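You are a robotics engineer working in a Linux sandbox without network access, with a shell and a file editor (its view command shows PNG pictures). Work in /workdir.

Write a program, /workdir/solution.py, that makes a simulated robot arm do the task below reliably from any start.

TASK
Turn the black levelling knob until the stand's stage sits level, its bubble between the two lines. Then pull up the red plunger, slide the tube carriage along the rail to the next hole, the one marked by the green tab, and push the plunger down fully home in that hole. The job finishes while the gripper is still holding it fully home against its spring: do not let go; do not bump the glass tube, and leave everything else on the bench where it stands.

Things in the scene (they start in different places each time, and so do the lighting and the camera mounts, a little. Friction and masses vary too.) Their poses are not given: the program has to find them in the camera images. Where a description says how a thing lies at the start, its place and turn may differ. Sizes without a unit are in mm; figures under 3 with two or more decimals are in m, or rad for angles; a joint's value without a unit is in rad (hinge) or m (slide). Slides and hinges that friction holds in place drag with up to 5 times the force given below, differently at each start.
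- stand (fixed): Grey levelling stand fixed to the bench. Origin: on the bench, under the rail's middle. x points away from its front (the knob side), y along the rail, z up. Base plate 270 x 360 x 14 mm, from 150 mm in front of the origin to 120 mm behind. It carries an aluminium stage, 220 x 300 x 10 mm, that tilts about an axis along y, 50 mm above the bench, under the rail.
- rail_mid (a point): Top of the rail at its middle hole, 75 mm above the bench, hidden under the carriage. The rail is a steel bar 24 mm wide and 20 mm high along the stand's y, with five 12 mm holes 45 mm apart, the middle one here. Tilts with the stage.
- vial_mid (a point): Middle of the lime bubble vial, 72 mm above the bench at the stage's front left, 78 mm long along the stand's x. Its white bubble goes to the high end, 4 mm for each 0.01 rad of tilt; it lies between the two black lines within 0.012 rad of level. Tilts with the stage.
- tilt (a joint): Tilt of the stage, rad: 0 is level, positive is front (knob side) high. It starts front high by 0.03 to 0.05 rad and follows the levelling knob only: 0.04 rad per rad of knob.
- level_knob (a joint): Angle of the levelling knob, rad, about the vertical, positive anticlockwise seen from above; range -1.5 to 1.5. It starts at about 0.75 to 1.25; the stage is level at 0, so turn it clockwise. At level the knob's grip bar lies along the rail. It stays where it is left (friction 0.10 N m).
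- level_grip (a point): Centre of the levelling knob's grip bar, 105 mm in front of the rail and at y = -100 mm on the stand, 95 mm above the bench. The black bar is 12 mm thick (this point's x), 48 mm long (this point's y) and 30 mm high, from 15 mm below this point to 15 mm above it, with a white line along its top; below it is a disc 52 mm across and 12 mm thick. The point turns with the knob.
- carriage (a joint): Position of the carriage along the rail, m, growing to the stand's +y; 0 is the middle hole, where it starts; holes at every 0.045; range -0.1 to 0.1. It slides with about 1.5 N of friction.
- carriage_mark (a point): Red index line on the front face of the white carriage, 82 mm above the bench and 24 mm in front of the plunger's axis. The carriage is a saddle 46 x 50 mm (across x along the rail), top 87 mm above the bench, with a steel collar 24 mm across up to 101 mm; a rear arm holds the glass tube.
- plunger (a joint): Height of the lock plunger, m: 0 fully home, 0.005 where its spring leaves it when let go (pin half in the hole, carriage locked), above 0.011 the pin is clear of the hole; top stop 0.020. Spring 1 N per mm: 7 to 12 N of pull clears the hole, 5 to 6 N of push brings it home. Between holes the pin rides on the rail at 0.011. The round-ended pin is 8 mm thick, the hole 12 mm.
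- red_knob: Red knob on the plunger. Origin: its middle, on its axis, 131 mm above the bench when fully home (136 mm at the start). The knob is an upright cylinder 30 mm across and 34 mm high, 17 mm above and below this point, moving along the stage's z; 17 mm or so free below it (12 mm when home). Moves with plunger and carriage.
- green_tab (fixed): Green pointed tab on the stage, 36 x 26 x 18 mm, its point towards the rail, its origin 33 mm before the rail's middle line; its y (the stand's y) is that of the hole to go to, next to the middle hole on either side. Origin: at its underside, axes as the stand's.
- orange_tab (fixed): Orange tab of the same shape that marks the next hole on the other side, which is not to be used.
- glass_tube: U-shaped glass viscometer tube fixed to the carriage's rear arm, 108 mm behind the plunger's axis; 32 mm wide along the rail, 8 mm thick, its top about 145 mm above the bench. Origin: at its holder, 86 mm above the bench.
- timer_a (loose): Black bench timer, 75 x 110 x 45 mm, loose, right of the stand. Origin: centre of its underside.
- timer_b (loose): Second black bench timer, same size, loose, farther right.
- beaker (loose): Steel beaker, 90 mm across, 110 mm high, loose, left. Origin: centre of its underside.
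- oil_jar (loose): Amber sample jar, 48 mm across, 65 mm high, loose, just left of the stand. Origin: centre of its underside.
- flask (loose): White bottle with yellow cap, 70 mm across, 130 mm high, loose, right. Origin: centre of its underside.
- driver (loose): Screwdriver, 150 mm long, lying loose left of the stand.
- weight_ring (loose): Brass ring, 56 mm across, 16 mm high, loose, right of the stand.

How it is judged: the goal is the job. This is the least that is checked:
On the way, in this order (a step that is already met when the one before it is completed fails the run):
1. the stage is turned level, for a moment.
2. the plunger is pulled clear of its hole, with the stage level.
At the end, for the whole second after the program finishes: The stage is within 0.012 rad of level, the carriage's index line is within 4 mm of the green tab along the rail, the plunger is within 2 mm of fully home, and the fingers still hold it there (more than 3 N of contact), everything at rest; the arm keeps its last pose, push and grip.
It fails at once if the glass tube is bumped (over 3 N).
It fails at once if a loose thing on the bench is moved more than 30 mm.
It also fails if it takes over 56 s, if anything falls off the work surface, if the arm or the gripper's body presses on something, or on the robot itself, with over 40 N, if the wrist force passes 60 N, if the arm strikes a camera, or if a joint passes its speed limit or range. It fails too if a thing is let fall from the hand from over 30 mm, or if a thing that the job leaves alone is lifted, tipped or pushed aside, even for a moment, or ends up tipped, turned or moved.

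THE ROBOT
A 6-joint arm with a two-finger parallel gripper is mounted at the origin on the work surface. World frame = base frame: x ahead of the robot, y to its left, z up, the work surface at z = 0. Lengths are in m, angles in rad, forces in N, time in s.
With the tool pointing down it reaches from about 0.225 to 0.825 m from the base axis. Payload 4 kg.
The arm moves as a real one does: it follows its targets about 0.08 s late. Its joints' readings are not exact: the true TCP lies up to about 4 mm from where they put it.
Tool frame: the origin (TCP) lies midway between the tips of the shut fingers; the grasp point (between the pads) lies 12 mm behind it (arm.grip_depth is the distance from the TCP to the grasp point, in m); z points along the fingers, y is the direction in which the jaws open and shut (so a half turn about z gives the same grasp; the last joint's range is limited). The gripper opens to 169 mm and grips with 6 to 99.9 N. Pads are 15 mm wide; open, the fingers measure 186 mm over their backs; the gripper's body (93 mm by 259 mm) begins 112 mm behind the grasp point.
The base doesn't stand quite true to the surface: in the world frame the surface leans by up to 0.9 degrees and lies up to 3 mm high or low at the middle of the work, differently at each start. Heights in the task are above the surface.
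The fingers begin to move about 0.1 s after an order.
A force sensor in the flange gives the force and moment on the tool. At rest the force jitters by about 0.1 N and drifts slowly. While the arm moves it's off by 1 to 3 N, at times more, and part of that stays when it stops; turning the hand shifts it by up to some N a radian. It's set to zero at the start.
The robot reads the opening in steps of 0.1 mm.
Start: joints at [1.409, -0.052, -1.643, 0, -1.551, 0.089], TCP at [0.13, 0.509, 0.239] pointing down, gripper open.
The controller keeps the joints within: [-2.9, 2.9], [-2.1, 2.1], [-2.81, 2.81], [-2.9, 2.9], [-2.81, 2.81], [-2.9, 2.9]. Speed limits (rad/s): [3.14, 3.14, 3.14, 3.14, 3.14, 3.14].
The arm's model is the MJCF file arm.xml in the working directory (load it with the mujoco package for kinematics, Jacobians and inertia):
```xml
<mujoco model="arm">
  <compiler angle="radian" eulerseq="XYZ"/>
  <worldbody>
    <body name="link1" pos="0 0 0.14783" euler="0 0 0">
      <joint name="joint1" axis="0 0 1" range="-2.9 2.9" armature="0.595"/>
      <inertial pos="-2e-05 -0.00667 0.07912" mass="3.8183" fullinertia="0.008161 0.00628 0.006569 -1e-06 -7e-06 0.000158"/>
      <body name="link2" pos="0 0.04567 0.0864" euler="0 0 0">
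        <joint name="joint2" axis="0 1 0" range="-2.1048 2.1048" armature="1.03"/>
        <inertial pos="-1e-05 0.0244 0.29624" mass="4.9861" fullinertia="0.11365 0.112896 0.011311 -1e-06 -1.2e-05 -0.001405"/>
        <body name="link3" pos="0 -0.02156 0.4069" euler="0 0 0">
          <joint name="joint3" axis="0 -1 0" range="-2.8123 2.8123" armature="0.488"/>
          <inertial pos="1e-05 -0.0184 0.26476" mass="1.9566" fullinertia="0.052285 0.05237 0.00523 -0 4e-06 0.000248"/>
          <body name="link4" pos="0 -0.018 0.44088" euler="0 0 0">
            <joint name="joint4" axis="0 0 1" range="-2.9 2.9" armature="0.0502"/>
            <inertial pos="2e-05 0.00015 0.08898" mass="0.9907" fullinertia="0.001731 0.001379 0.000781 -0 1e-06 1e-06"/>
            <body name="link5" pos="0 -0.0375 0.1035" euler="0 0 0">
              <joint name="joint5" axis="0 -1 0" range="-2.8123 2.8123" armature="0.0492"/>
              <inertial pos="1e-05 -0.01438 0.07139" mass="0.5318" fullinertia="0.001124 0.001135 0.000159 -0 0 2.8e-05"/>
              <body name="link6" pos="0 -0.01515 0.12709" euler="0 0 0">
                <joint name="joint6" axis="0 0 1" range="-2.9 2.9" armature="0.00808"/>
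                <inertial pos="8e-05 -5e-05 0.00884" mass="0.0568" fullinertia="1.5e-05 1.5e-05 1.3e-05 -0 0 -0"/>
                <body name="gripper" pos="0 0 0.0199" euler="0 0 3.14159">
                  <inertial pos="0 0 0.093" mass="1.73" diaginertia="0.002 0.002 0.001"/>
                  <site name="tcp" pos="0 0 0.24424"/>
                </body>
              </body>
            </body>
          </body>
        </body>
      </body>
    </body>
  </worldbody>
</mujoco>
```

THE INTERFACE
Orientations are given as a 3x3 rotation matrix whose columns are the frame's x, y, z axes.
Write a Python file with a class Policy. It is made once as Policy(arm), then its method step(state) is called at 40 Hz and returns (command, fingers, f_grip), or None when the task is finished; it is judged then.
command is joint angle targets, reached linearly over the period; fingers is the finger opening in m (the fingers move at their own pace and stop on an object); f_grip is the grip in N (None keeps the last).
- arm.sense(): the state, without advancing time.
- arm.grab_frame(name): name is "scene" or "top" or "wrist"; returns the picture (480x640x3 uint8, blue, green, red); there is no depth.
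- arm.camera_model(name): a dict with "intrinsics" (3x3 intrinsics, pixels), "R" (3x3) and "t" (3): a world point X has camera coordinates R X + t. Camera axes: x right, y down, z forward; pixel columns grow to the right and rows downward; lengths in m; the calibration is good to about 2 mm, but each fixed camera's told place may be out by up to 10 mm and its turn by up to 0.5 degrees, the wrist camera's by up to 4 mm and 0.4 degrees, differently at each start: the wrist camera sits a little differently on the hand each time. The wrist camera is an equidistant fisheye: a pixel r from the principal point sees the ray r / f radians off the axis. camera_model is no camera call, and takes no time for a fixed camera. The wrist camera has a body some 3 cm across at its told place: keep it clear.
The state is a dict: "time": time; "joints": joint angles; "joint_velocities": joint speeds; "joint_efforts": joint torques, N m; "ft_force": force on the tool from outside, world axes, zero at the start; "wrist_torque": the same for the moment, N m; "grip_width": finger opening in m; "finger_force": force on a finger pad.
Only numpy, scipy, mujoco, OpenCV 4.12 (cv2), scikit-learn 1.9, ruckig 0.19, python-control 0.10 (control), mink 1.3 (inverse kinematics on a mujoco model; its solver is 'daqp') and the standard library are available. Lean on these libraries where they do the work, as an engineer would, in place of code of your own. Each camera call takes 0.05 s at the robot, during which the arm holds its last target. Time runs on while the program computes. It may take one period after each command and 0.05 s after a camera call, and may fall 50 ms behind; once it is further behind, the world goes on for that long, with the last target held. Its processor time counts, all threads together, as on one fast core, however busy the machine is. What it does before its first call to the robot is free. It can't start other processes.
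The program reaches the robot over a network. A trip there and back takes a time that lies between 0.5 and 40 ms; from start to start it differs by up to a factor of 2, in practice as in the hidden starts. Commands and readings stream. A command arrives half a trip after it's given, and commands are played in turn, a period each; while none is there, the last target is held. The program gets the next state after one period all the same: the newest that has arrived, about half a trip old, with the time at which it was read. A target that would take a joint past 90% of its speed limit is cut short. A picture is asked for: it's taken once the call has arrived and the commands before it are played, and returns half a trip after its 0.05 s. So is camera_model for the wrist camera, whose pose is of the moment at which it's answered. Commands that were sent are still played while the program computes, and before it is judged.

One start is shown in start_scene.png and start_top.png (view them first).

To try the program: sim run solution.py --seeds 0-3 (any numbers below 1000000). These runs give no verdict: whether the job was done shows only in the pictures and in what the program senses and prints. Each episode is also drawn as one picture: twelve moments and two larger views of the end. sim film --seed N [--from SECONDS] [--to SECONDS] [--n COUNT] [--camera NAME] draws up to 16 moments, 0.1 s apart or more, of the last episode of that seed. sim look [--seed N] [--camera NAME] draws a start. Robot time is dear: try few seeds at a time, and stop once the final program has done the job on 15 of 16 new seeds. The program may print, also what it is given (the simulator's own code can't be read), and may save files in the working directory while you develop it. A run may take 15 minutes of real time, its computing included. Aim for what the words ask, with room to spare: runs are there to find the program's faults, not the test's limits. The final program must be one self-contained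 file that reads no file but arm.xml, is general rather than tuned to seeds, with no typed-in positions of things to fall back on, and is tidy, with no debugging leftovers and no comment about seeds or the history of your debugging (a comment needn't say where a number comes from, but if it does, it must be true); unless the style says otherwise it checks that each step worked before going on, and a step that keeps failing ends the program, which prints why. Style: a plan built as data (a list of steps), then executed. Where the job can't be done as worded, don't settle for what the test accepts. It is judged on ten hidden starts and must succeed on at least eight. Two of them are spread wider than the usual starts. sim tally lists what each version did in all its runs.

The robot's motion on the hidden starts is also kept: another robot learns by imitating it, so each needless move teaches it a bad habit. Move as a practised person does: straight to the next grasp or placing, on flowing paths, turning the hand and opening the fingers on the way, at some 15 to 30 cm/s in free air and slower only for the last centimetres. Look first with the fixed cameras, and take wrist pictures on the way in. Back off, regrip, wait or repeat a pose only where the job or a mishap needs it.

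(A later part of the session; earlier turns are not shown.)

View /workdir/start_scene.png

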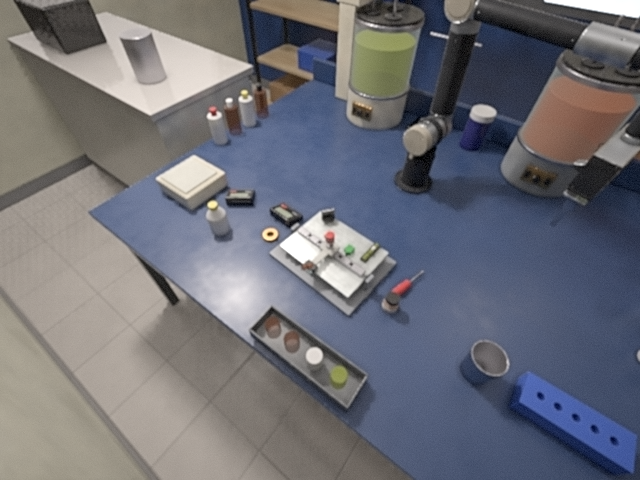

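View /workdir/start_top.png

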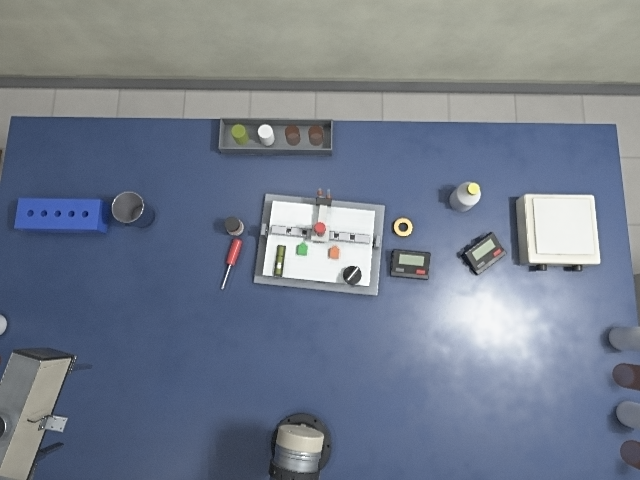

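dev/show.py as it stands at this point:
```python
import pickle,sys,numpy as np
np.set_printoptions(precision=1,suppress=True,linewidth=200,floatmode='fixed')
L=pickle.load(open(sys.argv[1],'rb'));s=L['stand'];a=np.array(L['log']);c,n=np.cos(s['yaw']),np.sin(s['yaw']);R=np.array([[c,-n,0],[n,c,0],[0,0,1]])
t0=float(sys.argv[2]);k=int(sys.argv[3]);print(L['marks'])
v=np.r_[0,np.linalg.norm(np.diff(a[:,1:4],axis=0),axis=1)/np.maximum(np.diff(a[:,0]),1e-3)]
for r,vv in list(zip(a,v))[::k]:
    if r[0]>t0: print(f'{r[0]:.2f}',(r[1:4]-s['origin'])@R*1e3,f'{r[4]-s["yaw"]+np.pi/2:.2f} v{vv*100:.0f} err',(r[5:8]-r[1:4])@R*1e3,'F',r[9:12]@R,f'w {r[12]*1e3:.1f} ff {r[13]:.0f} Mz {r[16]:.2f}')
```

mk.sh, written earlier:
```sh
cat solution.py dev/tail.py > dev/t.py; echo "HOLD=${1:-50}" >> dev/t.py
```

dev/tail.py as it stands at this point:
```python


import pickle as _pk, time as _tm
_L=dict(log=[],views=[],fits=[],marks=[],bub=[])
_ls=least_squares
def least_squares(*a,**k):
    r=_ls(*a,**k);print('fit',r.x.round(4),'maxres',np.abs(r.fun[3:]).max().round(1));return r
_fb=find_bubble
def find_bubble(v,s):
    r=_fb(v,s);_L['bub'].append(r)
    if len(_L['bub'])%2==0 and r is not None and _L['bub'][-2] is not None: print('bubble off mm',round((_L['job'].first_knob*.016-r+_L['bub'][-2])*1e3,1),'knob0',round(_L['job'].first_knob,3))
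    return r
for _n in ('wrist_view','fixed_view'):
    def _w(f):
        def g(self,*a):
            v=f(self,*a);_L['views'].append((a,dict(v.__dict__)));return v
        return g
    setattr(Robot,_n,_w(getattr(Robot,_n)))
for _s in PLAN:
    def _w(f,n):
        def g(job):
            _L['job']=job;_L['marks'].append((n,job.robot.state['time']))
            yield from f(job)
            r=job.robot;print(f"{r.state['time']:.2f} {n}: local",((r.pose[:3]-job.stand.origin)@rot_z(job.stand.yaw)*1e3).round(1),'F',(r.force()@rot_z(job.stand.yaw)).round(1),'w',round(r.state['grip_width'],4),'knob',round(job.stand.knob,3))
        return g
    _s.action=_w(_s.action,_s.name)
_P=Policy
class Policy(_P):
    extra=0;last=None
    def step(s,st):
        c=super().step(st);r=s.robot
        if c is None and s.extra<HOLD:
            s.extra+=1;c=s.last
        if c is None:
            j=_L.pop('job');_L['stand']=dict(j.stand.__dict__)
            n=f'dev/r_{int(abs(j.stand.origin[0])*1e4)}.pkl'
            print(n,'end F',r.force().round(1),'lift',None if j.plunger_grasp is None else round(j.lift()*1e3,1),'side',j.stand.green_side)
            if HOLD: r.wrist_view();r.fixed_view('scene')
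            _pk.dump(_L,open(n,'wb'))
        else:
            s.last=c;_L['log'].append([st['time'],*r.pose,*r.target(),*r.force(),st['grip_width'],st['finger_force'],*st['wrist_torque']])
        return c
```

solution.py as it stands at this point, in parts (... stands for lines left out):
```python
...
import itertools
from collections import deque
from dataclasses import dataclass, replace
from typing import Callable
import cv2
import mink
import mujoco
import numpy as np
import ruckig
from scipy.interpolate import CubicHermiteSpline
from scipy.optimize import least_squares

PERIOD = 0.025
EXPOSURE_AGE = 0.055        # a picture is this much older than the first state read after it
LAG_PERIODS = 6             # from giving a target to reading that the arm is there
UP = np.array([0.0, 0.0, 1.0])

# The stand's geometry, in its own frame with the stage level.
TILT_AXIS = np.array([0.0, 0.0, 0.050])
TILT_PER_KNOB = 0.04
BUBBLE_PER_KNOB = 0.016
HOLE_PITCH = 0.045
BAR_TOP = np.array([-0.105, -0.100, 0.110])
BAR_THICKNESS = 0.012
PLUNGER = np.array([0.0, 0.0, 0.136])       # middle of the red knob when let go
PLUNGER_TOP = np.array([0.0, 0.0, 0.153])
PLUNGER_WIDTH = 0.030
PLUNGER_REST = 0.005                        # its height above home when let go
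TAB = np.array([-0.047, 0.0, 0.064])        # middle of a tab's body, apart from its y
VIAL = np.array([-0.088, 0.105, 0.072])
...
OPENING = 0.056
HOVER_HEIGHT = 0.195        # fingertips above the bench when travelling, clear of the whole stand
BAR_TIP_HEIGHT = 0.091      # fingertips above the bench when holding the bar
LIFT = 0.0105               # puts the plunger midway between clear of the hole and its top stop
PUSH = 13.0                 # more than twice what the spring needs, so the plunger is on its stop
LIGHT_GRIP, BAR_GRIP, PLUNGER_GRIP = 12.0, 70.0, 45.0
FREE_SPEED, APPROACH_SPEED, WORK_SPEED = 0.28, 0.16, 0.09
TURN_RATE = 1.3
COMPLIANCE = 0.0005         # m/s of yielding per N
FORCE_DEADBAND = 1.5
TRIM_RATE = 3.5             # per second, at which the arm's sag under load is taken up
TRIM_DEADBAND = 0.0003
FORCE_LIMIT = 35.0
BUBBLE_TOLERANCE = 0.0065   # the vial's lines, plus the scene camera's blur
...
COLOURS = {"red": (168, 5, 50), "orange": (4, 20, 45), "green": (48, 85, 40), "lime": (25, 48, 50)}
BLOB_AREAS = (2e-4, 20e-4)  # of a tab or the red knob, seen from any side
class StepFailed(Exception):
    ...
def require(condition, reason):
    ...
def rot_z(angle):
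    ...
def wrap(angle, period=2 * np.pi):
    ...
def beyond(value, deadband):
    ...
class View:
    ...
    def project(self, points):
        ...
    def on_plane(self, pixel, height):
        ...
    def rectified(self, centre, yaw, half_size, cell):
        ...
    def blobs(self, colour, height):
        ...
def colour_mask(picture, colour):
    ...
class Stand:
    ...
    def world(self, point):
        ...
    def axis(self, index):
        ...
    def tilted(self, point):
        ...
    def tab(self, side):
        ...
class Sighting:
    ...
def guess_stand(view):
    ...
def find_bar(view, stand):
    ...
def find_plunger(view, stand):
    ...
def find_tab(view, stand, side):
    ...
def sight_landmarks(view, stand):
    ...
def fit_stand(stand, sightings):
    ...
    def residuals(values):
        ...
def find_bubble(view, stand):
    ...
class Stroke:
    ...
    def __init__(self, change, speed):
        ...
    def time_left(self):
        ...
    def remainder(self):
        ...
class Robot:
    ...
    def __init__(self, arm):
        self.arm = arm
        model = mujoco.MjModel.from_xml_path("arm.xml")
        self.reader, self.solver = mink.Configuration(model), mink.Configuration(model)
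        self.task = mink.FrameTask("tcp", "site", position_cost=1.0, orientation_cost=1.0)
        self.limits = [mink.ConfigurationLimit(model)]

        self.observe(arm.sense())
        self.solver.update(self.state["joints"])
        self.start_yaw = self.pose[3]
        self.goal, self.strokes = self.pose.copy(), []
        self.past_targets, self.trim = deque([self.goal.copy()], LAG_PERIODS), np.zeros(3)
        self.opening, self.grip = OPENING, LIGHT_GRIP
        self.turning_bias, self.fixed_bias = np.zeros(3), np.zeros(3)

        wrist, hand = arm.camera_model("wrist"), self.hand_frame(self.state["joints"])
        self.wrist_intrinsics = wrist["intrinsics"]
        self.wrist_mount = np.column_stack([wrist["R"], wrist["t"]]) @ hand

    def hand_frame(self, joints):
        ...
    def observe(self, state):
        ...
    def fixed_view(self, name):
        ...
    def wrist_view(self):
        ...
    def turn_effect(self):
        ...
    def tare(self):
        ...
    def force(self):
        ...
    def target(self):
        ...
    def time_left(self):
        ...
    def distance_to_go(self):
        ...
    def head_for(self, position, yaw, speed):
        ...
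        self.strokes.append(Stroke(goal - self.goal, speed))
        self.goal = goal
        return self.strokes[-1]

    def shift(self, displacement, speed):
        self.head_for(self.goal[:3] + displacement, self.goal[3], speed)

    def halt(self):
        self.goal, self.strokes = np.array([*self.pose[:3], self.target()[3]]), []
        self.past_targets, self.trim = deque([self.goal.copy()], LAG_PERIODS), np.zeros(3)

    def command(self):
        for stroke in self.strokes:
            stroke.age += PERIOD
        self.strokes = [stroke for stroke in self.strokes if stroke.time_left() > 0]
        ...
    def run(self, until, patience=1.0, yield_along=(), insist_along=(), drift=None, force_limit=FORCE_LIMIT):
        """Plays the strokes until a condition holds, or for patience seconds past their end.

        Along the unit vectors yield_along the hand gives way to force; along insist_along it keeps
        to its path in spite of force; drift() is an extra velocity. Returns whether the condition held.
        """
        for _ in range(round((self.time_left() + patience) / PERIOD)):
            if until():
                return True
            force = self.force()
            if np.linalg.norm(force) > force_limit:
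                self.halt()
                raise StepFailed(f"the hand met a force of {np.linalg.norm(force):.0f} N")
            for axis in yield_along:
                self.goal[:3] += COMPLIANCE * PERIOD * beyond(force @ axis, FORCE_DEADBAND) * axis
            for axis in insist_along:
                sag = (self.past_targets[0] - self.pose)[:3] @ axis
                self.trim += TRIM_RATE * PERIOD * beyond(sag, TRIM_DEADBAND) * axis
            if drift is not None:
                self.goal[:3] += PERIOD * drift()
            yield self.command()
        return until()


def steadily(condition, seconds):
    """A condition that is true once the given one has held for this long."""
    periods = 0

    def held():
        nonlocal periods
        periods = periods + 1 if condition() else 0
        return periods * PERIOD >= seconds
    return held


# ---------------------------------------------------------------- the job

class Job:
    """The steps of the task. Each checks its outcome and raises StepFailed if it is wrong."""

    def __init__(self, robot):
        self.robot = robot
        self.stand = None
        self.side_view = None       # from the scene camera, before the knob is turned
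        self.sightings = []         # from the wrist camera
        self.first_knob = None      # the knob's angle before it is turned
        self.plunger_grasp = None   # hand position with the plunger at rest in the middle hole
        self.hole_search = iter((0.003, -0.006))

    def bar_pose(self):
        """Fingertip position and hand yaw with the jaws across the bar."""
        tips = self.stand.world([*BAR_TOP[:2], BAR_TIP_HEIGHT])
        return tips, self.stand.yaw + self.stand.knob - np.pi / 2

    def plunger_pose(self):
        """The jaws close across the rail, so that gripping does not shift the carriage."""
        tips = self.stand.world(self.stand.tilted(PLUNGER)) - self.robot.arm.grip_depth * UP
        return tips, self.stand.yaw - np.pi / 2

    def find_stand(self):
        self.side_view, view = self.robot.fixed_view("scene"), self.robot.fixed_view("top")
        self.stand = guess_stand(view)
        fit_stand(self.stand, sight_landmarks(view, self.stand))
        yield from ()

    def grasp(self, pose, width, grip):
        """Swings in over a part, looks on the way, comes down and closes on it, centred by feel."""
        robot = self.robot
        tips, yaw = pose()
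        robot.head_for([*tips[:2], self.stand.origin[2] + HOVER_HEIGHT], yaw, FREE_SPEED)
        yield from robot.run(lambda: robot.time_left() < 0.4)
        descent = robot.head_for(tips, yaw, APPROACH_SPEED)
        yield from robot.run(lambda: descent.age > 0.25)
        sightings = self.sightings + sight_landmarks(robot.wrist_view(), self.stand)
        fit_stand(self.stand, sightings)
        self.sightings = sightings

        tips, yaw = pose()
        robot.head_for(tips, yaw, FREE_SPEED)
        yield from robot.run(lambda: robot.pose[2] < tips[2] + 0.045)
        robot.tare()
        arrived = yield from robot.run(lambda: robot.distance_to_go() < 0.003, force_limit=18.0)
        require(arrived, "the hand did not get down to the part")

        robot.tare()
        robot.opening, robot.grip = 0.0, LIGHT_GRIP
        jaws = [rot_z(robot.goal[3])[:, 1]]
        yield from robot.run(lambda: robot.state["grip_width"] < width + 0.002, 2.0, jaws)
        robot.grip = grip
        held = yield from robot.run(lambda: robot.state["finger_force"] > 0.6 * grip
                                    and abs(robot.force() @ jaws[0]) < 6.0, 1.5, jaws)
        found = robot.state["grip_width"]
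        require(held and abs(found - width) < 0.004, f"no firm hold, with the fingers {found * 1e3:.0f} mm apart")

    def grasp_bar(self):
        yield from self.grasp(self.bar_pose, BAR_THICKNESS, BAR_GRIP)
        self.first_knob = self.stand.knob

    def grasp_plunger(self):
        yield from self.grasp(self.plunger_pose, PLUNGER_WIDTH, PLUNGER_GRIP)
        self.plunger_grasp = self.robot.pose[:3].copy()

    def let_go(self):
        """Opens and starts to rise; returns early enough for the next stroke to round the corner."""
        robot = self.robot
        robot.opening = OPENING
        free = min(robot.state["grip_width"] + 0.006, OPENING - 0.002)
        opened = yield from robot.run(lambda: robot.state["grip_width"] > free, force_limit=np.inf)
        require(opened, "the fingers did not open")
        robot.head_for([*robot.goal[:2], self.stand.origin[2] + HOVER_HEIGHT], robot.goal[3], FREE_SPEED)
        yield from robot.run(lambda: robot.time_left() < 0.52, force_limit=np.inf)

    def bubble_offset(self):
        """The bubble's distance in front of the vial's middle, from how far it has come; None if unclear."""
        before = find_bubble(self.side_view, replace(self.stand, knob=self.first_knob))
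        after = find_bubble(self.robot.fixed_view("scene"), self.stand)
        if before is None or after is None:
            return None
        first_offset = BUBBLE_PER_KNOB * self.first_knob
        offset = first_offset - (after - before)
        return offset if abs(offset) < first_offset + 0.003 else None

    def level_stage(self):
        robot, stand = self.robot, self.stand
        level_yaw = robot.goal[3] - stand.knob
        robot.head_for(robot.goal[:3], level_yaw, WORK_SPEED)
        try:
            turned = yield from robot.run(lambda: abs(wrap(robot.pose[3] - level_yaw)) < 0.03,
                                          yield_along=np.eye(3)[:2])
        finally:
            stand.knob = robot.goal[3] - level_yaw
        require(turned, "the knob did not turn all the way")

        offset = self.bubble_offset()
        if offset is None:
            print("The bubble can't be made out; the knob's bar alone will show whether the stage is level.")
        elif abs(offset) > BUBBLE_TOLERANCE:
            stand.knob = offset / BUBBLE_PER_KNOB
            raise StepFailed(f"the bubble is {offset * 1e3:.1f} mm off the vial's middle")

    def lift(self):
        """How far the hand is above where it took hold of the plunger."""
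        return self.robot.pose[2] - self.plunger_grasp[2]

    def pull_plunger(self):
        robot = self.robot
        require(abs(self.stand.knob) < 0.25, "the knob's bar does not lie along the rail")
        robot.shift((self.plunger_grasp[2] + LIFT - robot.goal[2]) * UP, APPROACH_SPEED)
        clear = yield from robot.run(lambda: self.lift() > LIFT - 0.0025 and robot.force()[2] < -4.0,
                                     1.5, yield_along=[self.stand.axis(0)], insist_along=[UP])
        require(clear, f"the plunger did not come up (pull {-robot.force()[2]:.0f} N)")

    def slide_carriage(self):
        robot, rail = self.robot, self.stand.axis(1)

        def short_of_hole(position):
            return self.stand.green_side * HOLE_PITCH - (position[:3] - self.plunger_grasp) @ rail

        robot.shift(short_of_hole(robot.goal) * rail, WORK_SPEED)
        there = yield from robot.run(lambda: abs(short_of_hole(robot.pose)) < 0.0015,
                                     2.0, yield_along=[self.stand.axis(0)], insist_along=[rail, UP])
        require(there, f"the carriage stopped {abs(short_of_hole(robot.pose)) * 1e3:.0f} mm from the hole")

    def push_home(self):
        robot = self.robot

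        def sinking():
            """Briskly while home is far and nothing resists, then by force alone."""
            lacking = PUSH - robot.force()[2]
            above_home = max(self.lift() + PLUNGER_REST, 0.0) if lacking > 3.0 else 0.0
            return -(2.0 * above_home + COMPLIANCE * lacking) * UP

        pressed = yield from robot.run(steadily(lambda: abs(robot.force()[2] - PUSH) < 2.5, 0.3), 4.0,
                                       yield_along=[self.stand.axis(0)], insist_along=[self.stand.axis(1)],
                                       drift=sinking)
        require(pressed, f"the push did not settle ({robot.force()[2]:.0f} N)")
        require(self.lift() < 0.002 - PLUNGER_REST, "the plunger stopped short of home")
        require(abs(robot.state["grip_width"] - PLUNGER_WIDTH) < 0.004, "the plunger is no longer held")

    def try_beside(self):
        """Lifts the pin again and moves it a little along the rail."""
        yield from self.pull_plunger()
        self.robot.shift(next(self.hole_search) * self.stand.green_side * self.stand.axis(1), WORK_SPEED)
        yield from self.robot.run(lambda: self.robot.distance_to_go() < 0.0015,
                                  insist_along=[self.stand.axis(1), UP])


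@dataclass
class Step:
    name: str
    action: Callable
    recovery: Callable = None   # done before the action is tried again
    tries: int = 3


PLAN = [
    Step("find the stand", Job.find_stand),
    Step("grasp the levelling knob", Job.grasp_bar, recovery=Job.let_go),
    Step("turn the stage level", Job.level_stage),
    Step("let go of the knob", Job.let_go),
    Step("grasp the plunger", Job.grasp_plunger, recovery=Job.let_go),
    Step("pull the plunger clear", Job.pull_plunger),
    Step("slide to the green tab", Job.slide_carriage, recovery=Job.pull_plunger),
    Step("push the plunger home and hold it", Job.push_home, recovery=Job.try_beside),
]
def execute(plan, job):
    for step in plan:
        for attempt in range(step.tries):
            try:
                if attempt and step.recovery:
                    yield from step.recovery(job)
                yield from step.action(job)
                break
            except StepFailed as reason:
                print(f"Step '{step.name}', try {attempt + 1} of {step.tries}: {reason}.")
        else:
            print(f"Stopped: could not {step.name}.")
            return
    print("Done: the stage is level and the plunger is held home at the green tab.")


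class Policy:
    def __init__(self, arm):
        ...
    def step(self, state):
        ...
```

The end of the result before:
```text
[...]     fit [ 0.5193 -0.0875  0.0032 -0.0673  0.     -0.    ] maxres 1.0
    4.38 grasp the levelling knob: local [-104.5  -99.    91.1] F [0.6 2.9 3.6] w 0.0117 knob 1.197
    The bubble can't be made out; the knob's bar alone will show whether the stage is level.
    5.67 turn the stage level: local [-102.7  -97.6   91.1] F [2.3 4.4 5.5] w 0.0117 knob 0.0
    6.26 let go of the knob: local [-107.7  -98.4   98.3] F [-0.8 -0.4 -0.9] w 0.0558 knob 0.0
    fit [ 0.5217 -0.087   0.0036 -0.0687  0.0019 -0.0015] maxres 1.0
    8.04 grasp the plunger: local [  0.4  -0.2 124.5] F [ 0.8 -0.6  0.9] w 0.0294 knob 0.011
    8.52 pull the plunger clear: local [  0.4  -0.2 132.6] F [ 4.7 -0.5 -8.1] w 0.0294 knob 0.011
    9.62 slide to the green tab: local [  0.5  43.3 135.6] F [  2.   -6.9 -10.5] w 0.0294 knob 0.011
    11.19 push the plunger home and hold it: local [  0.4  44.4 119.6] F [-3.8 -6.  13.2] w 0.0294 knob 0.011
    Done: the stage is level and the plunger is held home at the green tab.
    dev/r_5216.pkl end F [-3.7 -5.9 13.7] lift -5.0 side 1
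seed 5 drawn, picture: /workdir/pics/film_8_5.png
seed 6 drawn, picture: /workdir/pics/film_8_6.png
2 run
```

```bash
cd /workdir; python dev/show.py dev/r_5962.pkl 7.1 3; cat > dev/ends.py <<'E'
import sys,pickle,glob;sys.path.insert(0,'.')
from solution import *
T=[]
for f in sys.argv[1:]:
    L=pickle.load(open(f,'rb'));s=Stand(**L['stand']);s.knob=0
    w=[View(**v) for a,v in L['views'] if a==()][-1];sc=[View(**v) for a,v in L['views'] if a==('scene',)][1]
    p=w.rectified(s.world(np.array([-.035,s.green_side*.045-.03,.078])),s.yaw+np.pi,.1,.0005)[0]
    b=cv2.resize(sc.rectified(s.world(VIAL),s.yaw+np.pi,.07,.001)[0][:,35:105],(200,400))
    T.append(np.hstack([p,b]))
while len(T)%3: T.append(T[0]*0)
cv2.imwrite('/tmp/a.png',np.vstack([np.hstack(T[i:i+3]) for i in range(0,len(T),3)]))
E
python dev/ends.py dev/r_5962.pkl dev/r_5216.pkl dev/r_5471.pkl
```

View /tmp/a.png

```text
[('find the stand', 0.0083), ('grasp the levelling knob', 0.0083), ('turn the stage level', 3.7083), ('let go of the knob', 4.9583), ('grasp the plunger', 5.5), ('pull the plunger clear', 7.2167), ('slide to the green tab', 7.8917), ('push the plunger home and hold it', 9.0667)]
7.17 [  0.3  -0.1 124.6] -0.00 v0 err [-0.2  0.1 -0.1] F [-0.6  0.0  1.6] w 32.6 ff 0 Mz -0.25
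7.24 [  0.8  -0.1 124.5] -0.00 v0 err [-0.8  0.1  0.1] F [ 1.3  0.9 -0.0] w 29.4 ff 45 Mz -0.24
7.32 [  0.9  -0.1 124.6] -0.00 v0 err [-0.8  0.1  1.2] F [1.9 0.6 1.4] w 29.4 ff 45 Mz -0.25
7.39 [  0.8  -0.1 124.6] -0.00 v0 err [-0.7  0.1  4.1] F [ 2.6 -0.0  0.7] w 29.4 ff 45 Mz -0.25
7.47 [  0.8  -0.1 125.2] -0.00 v2 err [-0.5  0.1  7.0] F [ 5.1  0.9 -0.4] w 29.4 ff 45 Mz -0.23
7.54 [  0.8  -0.2 127.6] -0.00 v4 err [-0.4  0.2  7.0] F [ 5.2  1.4 -2.0] w 29.4 ff 45 Mz -0.23
7.62 [  0.8  -0.2 129.9] -0.00 v3 err [-0.3  0.2  5.2] F [ 5.4  0.7 -4.5] w 29.4 ff 45 Mz -0.25
7.69 [  0.8  -0.2 131.0] -0.00 v1 err [-0.1  0.2  4.1] F [ 5.5  1.3 -5.8] w 29.4 ff 45 Mz -0.25
7.77 [  0.8  -0.2 131.6] -0.00 v1 err [0.0 0.2 3.5] F [ 5.9  1.4 -6.4] w 29.4 ff 45 Mz -0.23
7.84 [  0.8  -0.2 132.3] -0.00 v1 err [0.2 0.2 2.9] F [ 5.7  1.2 -7.3] w 29.4 ff 45 Mz -0.25
7.92 [  0.8  -0.2 132.9] -0.00 v1 err [0.3 0.3 2.2] F [ 5.8  1.4 -7.8] w 29.4 ff 45 Mz -0.23
7.99 [  0.8  -0.3 133.4] -0.00 v1 err [0.5 1.0 1.7] F [ 5.7  1.5 -8.3] w 29.4 ff 45 Mz -0.23
8.07 [  0.8  -0.2 134.0] -0.00 v1 err [0.6 3.1 1.1] F [ 5.2  1.2 -8.7] w 29.4 ff 45 Mz -0.24
8.14 [  0.8  -0.1 134.8] -0.00 v1 err [0.7 6.8 0.3] F [ 5.1 -2.1 -9.8] w 29.4 ff 45 Mz -0.21
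8.22 [  0.9  -0.1 135.6] 0.00 v1 err [ 0.7 12.3 -0.5] F [  2.1  -5.0 -10.4] w 29.4 ff 45 Mz -0.23
8.29 [  0.9   2.9 135.7] 0.00 v6 err [ 0.8 15.9 -0.5] F [ 3.1 -7.4 -9.9] w 29.4 ff 45 Mz -0.21
8.37 [  0.8   9.4 135.6] -0.00 v9 err [ 0.9 16.2 -0.5] F [ 2.8 -7.2 -9.5] w 29.4 ff 45 Mz -0.23
8.44 [  0.8  16.8 135.5] -0.00 v10 err [ 1.0 15.4 -0.4] F [ 2.0 -6.4 -9.5] w 29.4 ff 45 Mz -0.21
8.52 [  0.7  24.0 135.5] 0.00 v10 err [ 1.1 13.8 -0.3] F [ 1.8 -6.3 -9.2] w 29.4 ff 45 Mz -0.24
8.59 [  0.7  30.6 135.4] 0.00 v8 err [ 1.2 11.2 -0.3] F [ 2.0 -5.2 -8.9] w 29.4 ff 45 Mz -0.23
8.67 [  0.6  35.8 135.4] 0.00 v6 err [ 1.2  8.3 -0.3] F [ 2.4 -5.5 -9.0] w 29.4 ff 45 Mz -0.23
8.74 [  0.6  39.3 135.4] 0.00 v4 err [ 1.3  5.5 -0.3] F [ 2.0 -5.5 -9.1] w 29.4 ff 45 Mz -0.24
8.82 [  0.6  41.2 135.4] 0.00 v2 err [ 1.3  3.6 -0.3] F [ 1.4 -5.8 -8.4] w 29.4 ff 45 Mz -0.23
8.89 [  0.6  42.1 135.4] 0.00 v1 err [ 1.3  2.7 -0.3] F [ 1.9 -6.2 -8.7] w 29.4 ff 45 Mz -0.24
8.97 [  0.6  42.7 135.5] 0.00 v1 err [ 1.3  2.1 -0.3] F [ 1.6 -6.3 -8.9] w 29.4 ff 45 Mz -0.25
9.04 [  0.6  43.3 135.5] 0.00 v1 err [ 1.4  1.6 -0.3] F [ 1.5 -6.0 -9.1] w 29.4 ff 45 Mz -0.23
9.12 [  0.5  43.7 135.4] 0.00 v0 err [ 1.4  1.2 -3.5] F [ 1.9 -5.5 -8.1] w 29.4 ff 45 Mz -0.22
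9.19 [  0.6  44.0 134.8] 0.00 v1 err [ 1.4  0.9 -5.9] F [ 2.0 -5.8 -7.6] w 29.4 ff 45 Mz -0.23
9.27 [  0.6  44.4 133.4] 0.00 v3 err [ 1.3  0.5 -7.4] F [-0.2 -5.5 -5.5] w 29.4 ff 45 Mz -0.23
9.34 [  0.6  44.7 131.0] 0.00 v3 err [ 1.3  0.1 -7.5] F [-0.7 -5.5 -3.8] w 29.4 ff 45 Mz -0.24
9.42 [  0.6  44.9 128.9] 0.00 v3 err [ 1.3 -0.1 -7.5] F [-1.3 -5.4 -1.9] w 29.4 ff 45 Mz -0.25
9.49 [  0.6  45.0 127.2] 0.00 v2 err [ 1.3 -0.2 -7.5] F [-2.0 -6.0  0.1] w 29.4 ff 45 Mz -0.25
9.57 [  0.6  45.1 125.8] 0.00 v2 err [ 1.2 -0.2 -7.5] F [-2.5 -5.8  1.2] w 29.4 ff 45 Mz -0.25
9.64 [  0.6  45.1 124.6] 0.00 v1 err [ 1.2 -0.3 -7.5] F [-2.5 -5.8  2.7] w 29.4 ff 45 Mz -0.25
9.72 [  0.6  45.2 123.6] 0.00 v1 err [ 1.2 -0.4 -7.6] F [-2.5 -5.3  3.3] w 29.4 ff 45 Mz -0.24
9.79 [  0.6  45.3 122.8] 0.00 v1 err [ 1.1 -0.4 -7.6] F [-2.5 -5.6  4.2] w 29.4 ff 45 Mz -0.25
9.87 [  0.6  45.3 122.1] 0.00 v1 err [ 1.0 -0.4 -7.6] F [-3.3 -5.4  5.2] w 29.4 ff 45 Mz -0.24
9.94 [  0.6  45.3 121.5] 0.00 v1 err [ 1.0 -0.4 -7.7] F [-3.1 -5.7  5.1] w 29.4 ff 45 Mz -0.25
10.02 [  0.6  45.3 121.0] 0.00 v1 err [ 0.9 -0.4 -7.7] F [-3.0 -5.7  5.8] w 29.4 ff 45 Mz -0.26
10.09 [  0.6  45.3 120.6] 0.00 v1 err [ 0.9 -0.4 -7.7] F [-3.1 -5.4  6.1] w 29.4 ff 45 Mz -0.26
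10.17 [  0.6  45.3 120.3] 0.00 v0 err [ 0.8 -0.5 -7.8] F [-3.1 -5.5  6.3] w 29.4 ff 45 Mz -0.25
10.24 [  0.6  45.3 120.1] 0.00 v0 err [ 0.7 -0.4 -7.9] F [-3.6 -5.3  7.9] w 29.4 ff 45 Mz -0.27
10.32 [  0.7  45.3 120.1] 0.00 v0 err [ 0.6 -0.4 -8.0] F [-3.8 -5.7 10.0] w 29.4 ff 45 Mz -0.26
10.39 [  0.7  45.3 120.0] 0.00 v0 err [ 0.6 -0.5 -8.1] F [-3.8 -5.6 11.8] w 29.4 ff 45 Mz -0.26
10.47 [  0.7  45.3 120.0] 0.00 v0 err [ 0.5 -0.5 -8.1] F [-3.9 -5.7 12.6] w 29.4 ff 45 Mz -0.27
10.54 [  0.7  45.3 120.0] 0.00 v0 err [ 0.4 -0.5 -8.1] F [-4.0 -5.5 13.7] w 29.4 ff 45 Mz -0.26
10.62 [  0.7  45.3 120.0] 0.00 v0 err [ 0.3 -0.5 -8.0] F [-3.9 -5.5 14.1] w 29.4 ff 45 Mz -0.26
10.69 [  0.7  45.3 120.0] 0.00 v0 err [ 0.3 -0.5 -8.0] F [-3.9 -5.5 14.6] w 29.4 ff 45 Mz -0.26
10.77 [  0.7  45.3 120.0] 0.00 v0 err [ 0.3 -0.5 -8.0] F [-3.9 -5.7 14.7] w 29.4 ff 45 Mz -0.26
10.84 [  0.7  45.3 120.0] 0.00 v0 err [ 0.3 -0.5 -8.0] F [-3.9 -5.9 14.7] w 29.4 ff 45 Mz -0.26
10.92 [  0.7  45.3 120.0] 0.00 v0 err [ 0.3 -0.5 -8.0] F [-4.0 -5.6 14.6] w 29.4 ff 45 Mz -0.27
10.99 [  0.7  45.3 120.0] 0.00 v0 err [ 0.3 -0.5 -8.0] F [-3.8 -6.0 14.6] w 29.4 ff 45 Mz -0.27
11.07 [  0.7  45.3 120.0] 0.00 v0 err [ 0.3 -0.5 -8.0] F [-4.2 -5.7 14.4] w 29.4 ff 45 Mz -0.26
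11.14 [  0.7  45.3 120.0] 0.00 v0 err [ 0.3 -0.5 -8.0] F [-3.9 -5.6 14.7] w 29.4 ff 45 Mz -0.26
11.22 [  0.7  45.3 120.0] 0.00 v0 err [ 0.3 -0.5 -8.0] F [-3.9 -5.7 14.6] w 29.4 ff 45 Mz -0.27
11.29 [  0.7  45.3 120.0] 0.00 v0 err [ 0.3 -0.5 -8.0] F [-4.0 -5.7 15.0] w 29.4 ff 45 Mz -0.27
11.37 [  0.7  45.3 120.0] 0.00 v0 err [ 0.3 -0.5 -8.0] F [-3.9 -5.8 14.6] w 29.4 ff 45 Mz -0.26
11.44 [  0.7  45.3 120.0] 0.00 v0 err [ 0.3 -0.5 -8.0] F [-3.7 -5.6 14.6] w 29.4 ff 45 Mz -0.26
11.52 [  0.7  45.3 120.0] 0.00 v0 err [ 0.3 -0.5 -8.0] F [-4.0 -5.6 14.6] w 29.4 ff 45 Mz -0.27
11.59 [  0.7  45.3 120.0] 0.00 v0 err [ 0.3 -0.5 -8.0] F [-3.8 -5.7 14.8] w 29.4 ff 45 Mz -0.27
11.67 [  0.7  45.3 120.0] 0.00 v0 err [ 0.3 -0.5 -8.0] F [-3.7 -5.5 14.6] w 29.4 ff 45 Mz -0.26
11.74 [  0.7  45.3 120.0] 0.00 v0 err [ 0.3 -0.5 -8.0] F [-3.8 -5.6 14.4] w 29.4 ff 45 Mz -0.26
11.82 [  0.7  45.3 120.0] 0.00 v0 err [ 0.3 -0.5 -8.0] F [-3.8 -6.0 14.4] w 29.4 ff 45 Mz -0.26
```

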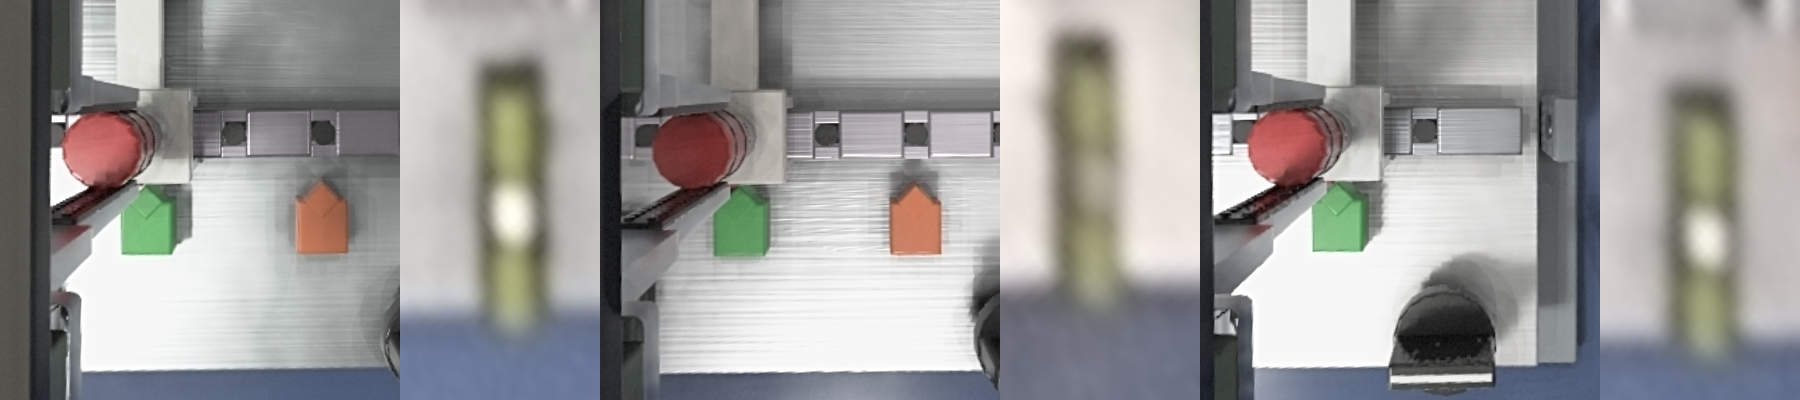

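```bash
cd /workdir; python - <<'E'
s=open('solution.py').read()
def rep(a,b):
    global s
    assert s.count(a)==1,a
    s=s.replace(a,b)
rep('''    def halt(self):
''','''    def halt(self):
        """Drops the path and stays where the hand is, until the load on it has eased."""
''')
rep('''np.zeros(3)

    def command''','''np.zeros(3)
        for _ in range(2 * LAG_PERIODS):
            yield self.command()

    def command''')
rep("                self.halt()","                yield from self.halt()")
rep("        yield from ()\n","")
rep('''        require(abs(self.stand.knob) < 0.25, "the knob's bar does not lie along the rail")
''','')
rep('''    def lift(self):''','''    def confirm_level(self):
        """The last wrist picture shows how the knob was left."""
        require(abs(self.stand.knob) < 0.25, f"the knob's bar is {self.stand.knob:.2f} rad off the rail's line")

    def lift(self):''')
rep('''    Step("pull the''','''    Step("confirm that the stage is level", Job.confirm_level, tries=1),
    Step("pull the''')
rep("yield from step.action(job)\n","yield from step.action(job) or ()\n")
rep("    action: Callable\n","    action: Callable            # a generator of commands, or a plain function if nothing moves\n")
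rep("# The stand's geometry, in its own frame with the stage level.","# The stand's geometry, in its own frame with the stage level (m, rad).")
open('solution.py','w').write(s)
E
sed -i 's/yield from f(job)$/yield from f(job) or ()/' dev/tail.py; rm dev/r_*; sh dev/mk.sh 40; sim run dev/t.py --seeds 122-125; python dev/ends.py dev/r_*.pkl
```

View /tmp/a.png

```text
seed 122: ran (13.42 s)
  peaks (forces smoothed over 0.04 s; joint_speed as a share of its limit): {'wrist_N': 14.98, 'joint_speed': 0.42}
  printed:
    fit [ 5.255e-01  1.970e-02 -2.000e-04 -1.494e-01 -0.000e+00 -0.000e+00] maxres 0.3
    0.02 find the stand: local [-465.   424.2  237.4] F [-0.2  0.3 -0.1] w 0.1691 knob 1.25
    fit [ 0.5378  0.0216 -0.0052 -0.1511 -0.      0.    ] maxres 0.5
    4.00 grasp the levelling knob: local [-104.3  -98.7   91.3] F [-0.2  3.2  3.6] w 0.0117 knob 1.239
    bubble off mm 1.3 knob0 1.239
    5.35 turn the stage level: local [-103.   -97.6   91.2] F [3.4 1.9 7.6] w 0.0117 knob 0.0
    5.93 let go of the knob: local [-106.6  -99.6   98.3] F [-0.2  0.2 -2.3] w 0.0558 knob 0.0
    fit [ 0.5404  0.0225 -0.005  -0.1542  0.0017 -0.0021] maxres 0.6
    7.71 grasp the plunger: local [ -0.6  -0.4 124.5] F [ 0.2 -0.7  1. ] w 0.0294 knob 0.006
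    7.71 confirm that the stage is level: local [ -0.6  -0.4 124.5] F [ 0.2 -0.7  1. ] w 0.0294 knob 0.006
    8.21 pull the plunger clear: local [ -0.7  -0.3 132.7] F [ 1.7 -1.2 -7.1] w 0.0294 knob 0.006
    9.33 slide to the green tab: local [ -1.   43.2 135.4] F [ 1.9 -6.4 -9.9] w 0.0294 knob 0.006
    10.96 push the plunger home and hold it: local [ -0.8  45.1 119.3] F [-4.5 -5.9 14.5] w 0.0294 knob 0.006
    Done: the stage is level and the plunger is held home at the green tab.
    dev/r_5404.pkl end F [-5.4 -5.1 14.3] lift -5.1 side 1
seed 123: ran (13.04 s)
  peaks (forces smoothed over 0.04 s; joint_speed as a share of its limit): {'wrist_N': 14.78, 'joint_speed': 0.42}
  printed:
    fit [ 5.786e-01 -8.520e-02 -2.000e-04 -1.538e-01 -0.000e+00  0.000e+00] maxres 0.4
    0.01 find the stand: local [-536.1  517.9  236.1] F [-0.1 -0.  -0.3] w 0.1691 knob 1.05
    fit [ 0.5742 -0.0961  0.0006 -0.1622  0.     -0.    ] maxres 0.7
    4.38 grasp the levelling knob: local [-104.9  -99.8   91.1] F [-0.9  1.5  2.2] w 0.0117 knob 1.048
    bubble off mm -0.1 knob0 1.048
    5.55 turn the stage level: local [-103.3  -98.8   91.1] F [1.6 3.2 5.2] w 0.0117 knob 0.0
    6.09 let go of the knob: local [-107.9  -99.2   99.1] F [-0.5  0.2 -1.7] w 0.0558 knob 0.0
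    fit [ 5.748e-01 -9.710e-02  1.400e-03 -1.652e-01  8.000e-04  2.000e-04] maxres 1.0
    7.82 grasp the plunger: local [  1.4   0.  124.4] F [ 0.6 -0.7  1.4] w 0.0294 knob 0.005
    7.82 confirm that the stage is level: local [  1.4   0.  124.4] F [ 0.6 -0.7  1.4] w 0.0294 knob 0.005
    8.39 pull the plunger clear: local [  1.2  -0.  132.5] F [ 5.3 -1.1 -8. ] w 0.0294 knob 0.005
    9.44 slide to the green tab: local [  1.6 -43.7 136.5] F [  2.7   1.5 -12.2] w 0.0294 knob 0.005
    10.59 push the plunger home and hold it: local [  1.7 -46.  119.2] F [-5.2  0.4 14.5] w 0.0294 knob 0.005
    Done: the stage is level and the plunger is held home at the green tab.
    dev/r_5747.pkl end F [-5.2  1.  13.8] lift -5.2 side -1
seed 124: ran (12.91 s)
  peaks (forces smoothed over 0.04 s; joint_speed as a share of its limit): {'wrist_N': 14.07, 'joint_speed': 0.42}
  printed:
    fit [ 5.594e-01  4.410e-02 -2.000e-04  1.158e-01  0.000e+00  0.000e+00] maxres 0.5
    0.01 find the stand: local [-374.7  511.5  236.1] F [-0.  -0.2 -0.2] w 0.1691 knob 1.19
    fit [ 0.5409  0.0431 -0.0043  0.1167 -0.      0.    ] maxres 1.4
    4.05 grasp the levelling knob: local [-104.1  -98.7   91.3] F [0.7 4.7 8.3] w 0.0117 knob 1.195
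    bubble off mm -0.0 knob0 1.195
    5.35 turn the stage level: local [-102.4  -97.3   91.3] F [2.9 3.2 5.7] w 0.0117 knob 0.0
    5.89 let go of the knob: local [-108.1  -97.9   99. ] F [-0.1  0.3 -1. ] w 0.0558 knob 0.0
    fit [ 0.5434  0.044  -0.0035  0.1151  0.002  -0.0016] maxres 1.6
    7.61 grasp the plunger: local [  0.3  -0.2 124.6] F [ 1.2 -0.6  1.4] w 0.0294 knob 0.014
    7.61 confirm that the stage is level: local [  0.3  -0.2 124.6] F [ 1.2 -0.6  1.4] w 0.0294 knob 0.014
    8.11 pull the plunger clear: local [  0.3  -0.3 132.9] F [ 4.7 -0.6 -7.7] w 0.0294 knob 0.014
    9.06 slide to the green tab: local [1.000e-01 4.340e+01 1.359e+02] F [  3.4  -4.4 -10.3] w 0.0294 knob 0.014
    10.46 push the plunger home and hold it: local [1.000e-01 4.490e+01 1.198e+02] F [-4.8 -2.7 14.2] w 0.0294 knob 0.014
    Done: the stage is level and the plunger is held home at the green tab.
    dev/r_5434.pkl end F [-4.7 -3.3 14.4] lift -4.8 side 1
seed 125: ran (13.6 s)
  peaks (forces smoothed over 0.04 s; joint_speed as a share of its limit): {'wrist_N': 13.84, 'joint_speed': 0.42}
  printed:
    fit [ 6.083e-01  9.120e-02 -2.000e-04 -1.578e-01  0.000e+00  0.000e+00] maxres 0.5
    0.01 find the stand: local [-539.   336.9  237.4] F [-0.1 -0.  -0.3] w 0.1691 knob 1.218
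    fit [ 0.6166  0.0892 -0.0018 -0.1656 -0.      0.    ] maxres 0.7
    3.86 grasp the levelling knob: local [-104.2  -98.5   91.3] F [ 2.1 -0.4  0.9] w 0.0117 knob 1.218
    bubble off mm 0.2 knob0 1.218
    5.16 turn the stage level: local [-103.1  -97.7   91.2] F [3.  3.3 6.9] w 0.0117 knob 0.0
    5.69 let go of the knob: local [-106.1  -99.8   99. ] F [-0.4  0.2 -1.4] w 0.0558 knob 0.0
    fit [ 6.176e-01  9.060e-02 -2.400e-03 -1.680e-01  1.000e-04 -1.600e-03] maxres 0.7
    7.41 grasp the plunger: local [  0.9  -0.2 124.7] F [0.3 1.8 2.1] w 0.0294 knob 0.01
    7.41 confirm that the stage is level: local [  0.9  -0.2 124.7] F [0.3 1.8 2.1] w 0.0294 knob 0.01
    8.08 pull the plunger clear: local [  0.7  -0.2 132.8] F [ 5.2  1.8 -7.3] w 0.0294 knob 0.01
    9.23 slide to the green tab: local [  1.1 -43.7 135.4] F [ 2.9  6.8 -8.9] w 0.0294 knob 0.01
    11.16 push the plunger home and hold it: local [  1.3 -44.9 119.4] F [-1.9  6.7 11.8] w 0.0294 knob 0.01
    Done: the stage is level and the plunger is held home at the green tab.
    dev/r_6175.pkl end F [-0.4  7.  11.9] lift -5.2 side -1
seed 122 drawn, picture: /workdir/pics/film_12_122.png
seed 123 drawn, picture: /workdir/pics/film_12_123.png
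seed 124 drawn, picture: /workdir/pics/film_12_124.png
seed 125 drawn, picture: /workdir/pics/film_12_125.png
4 run
```

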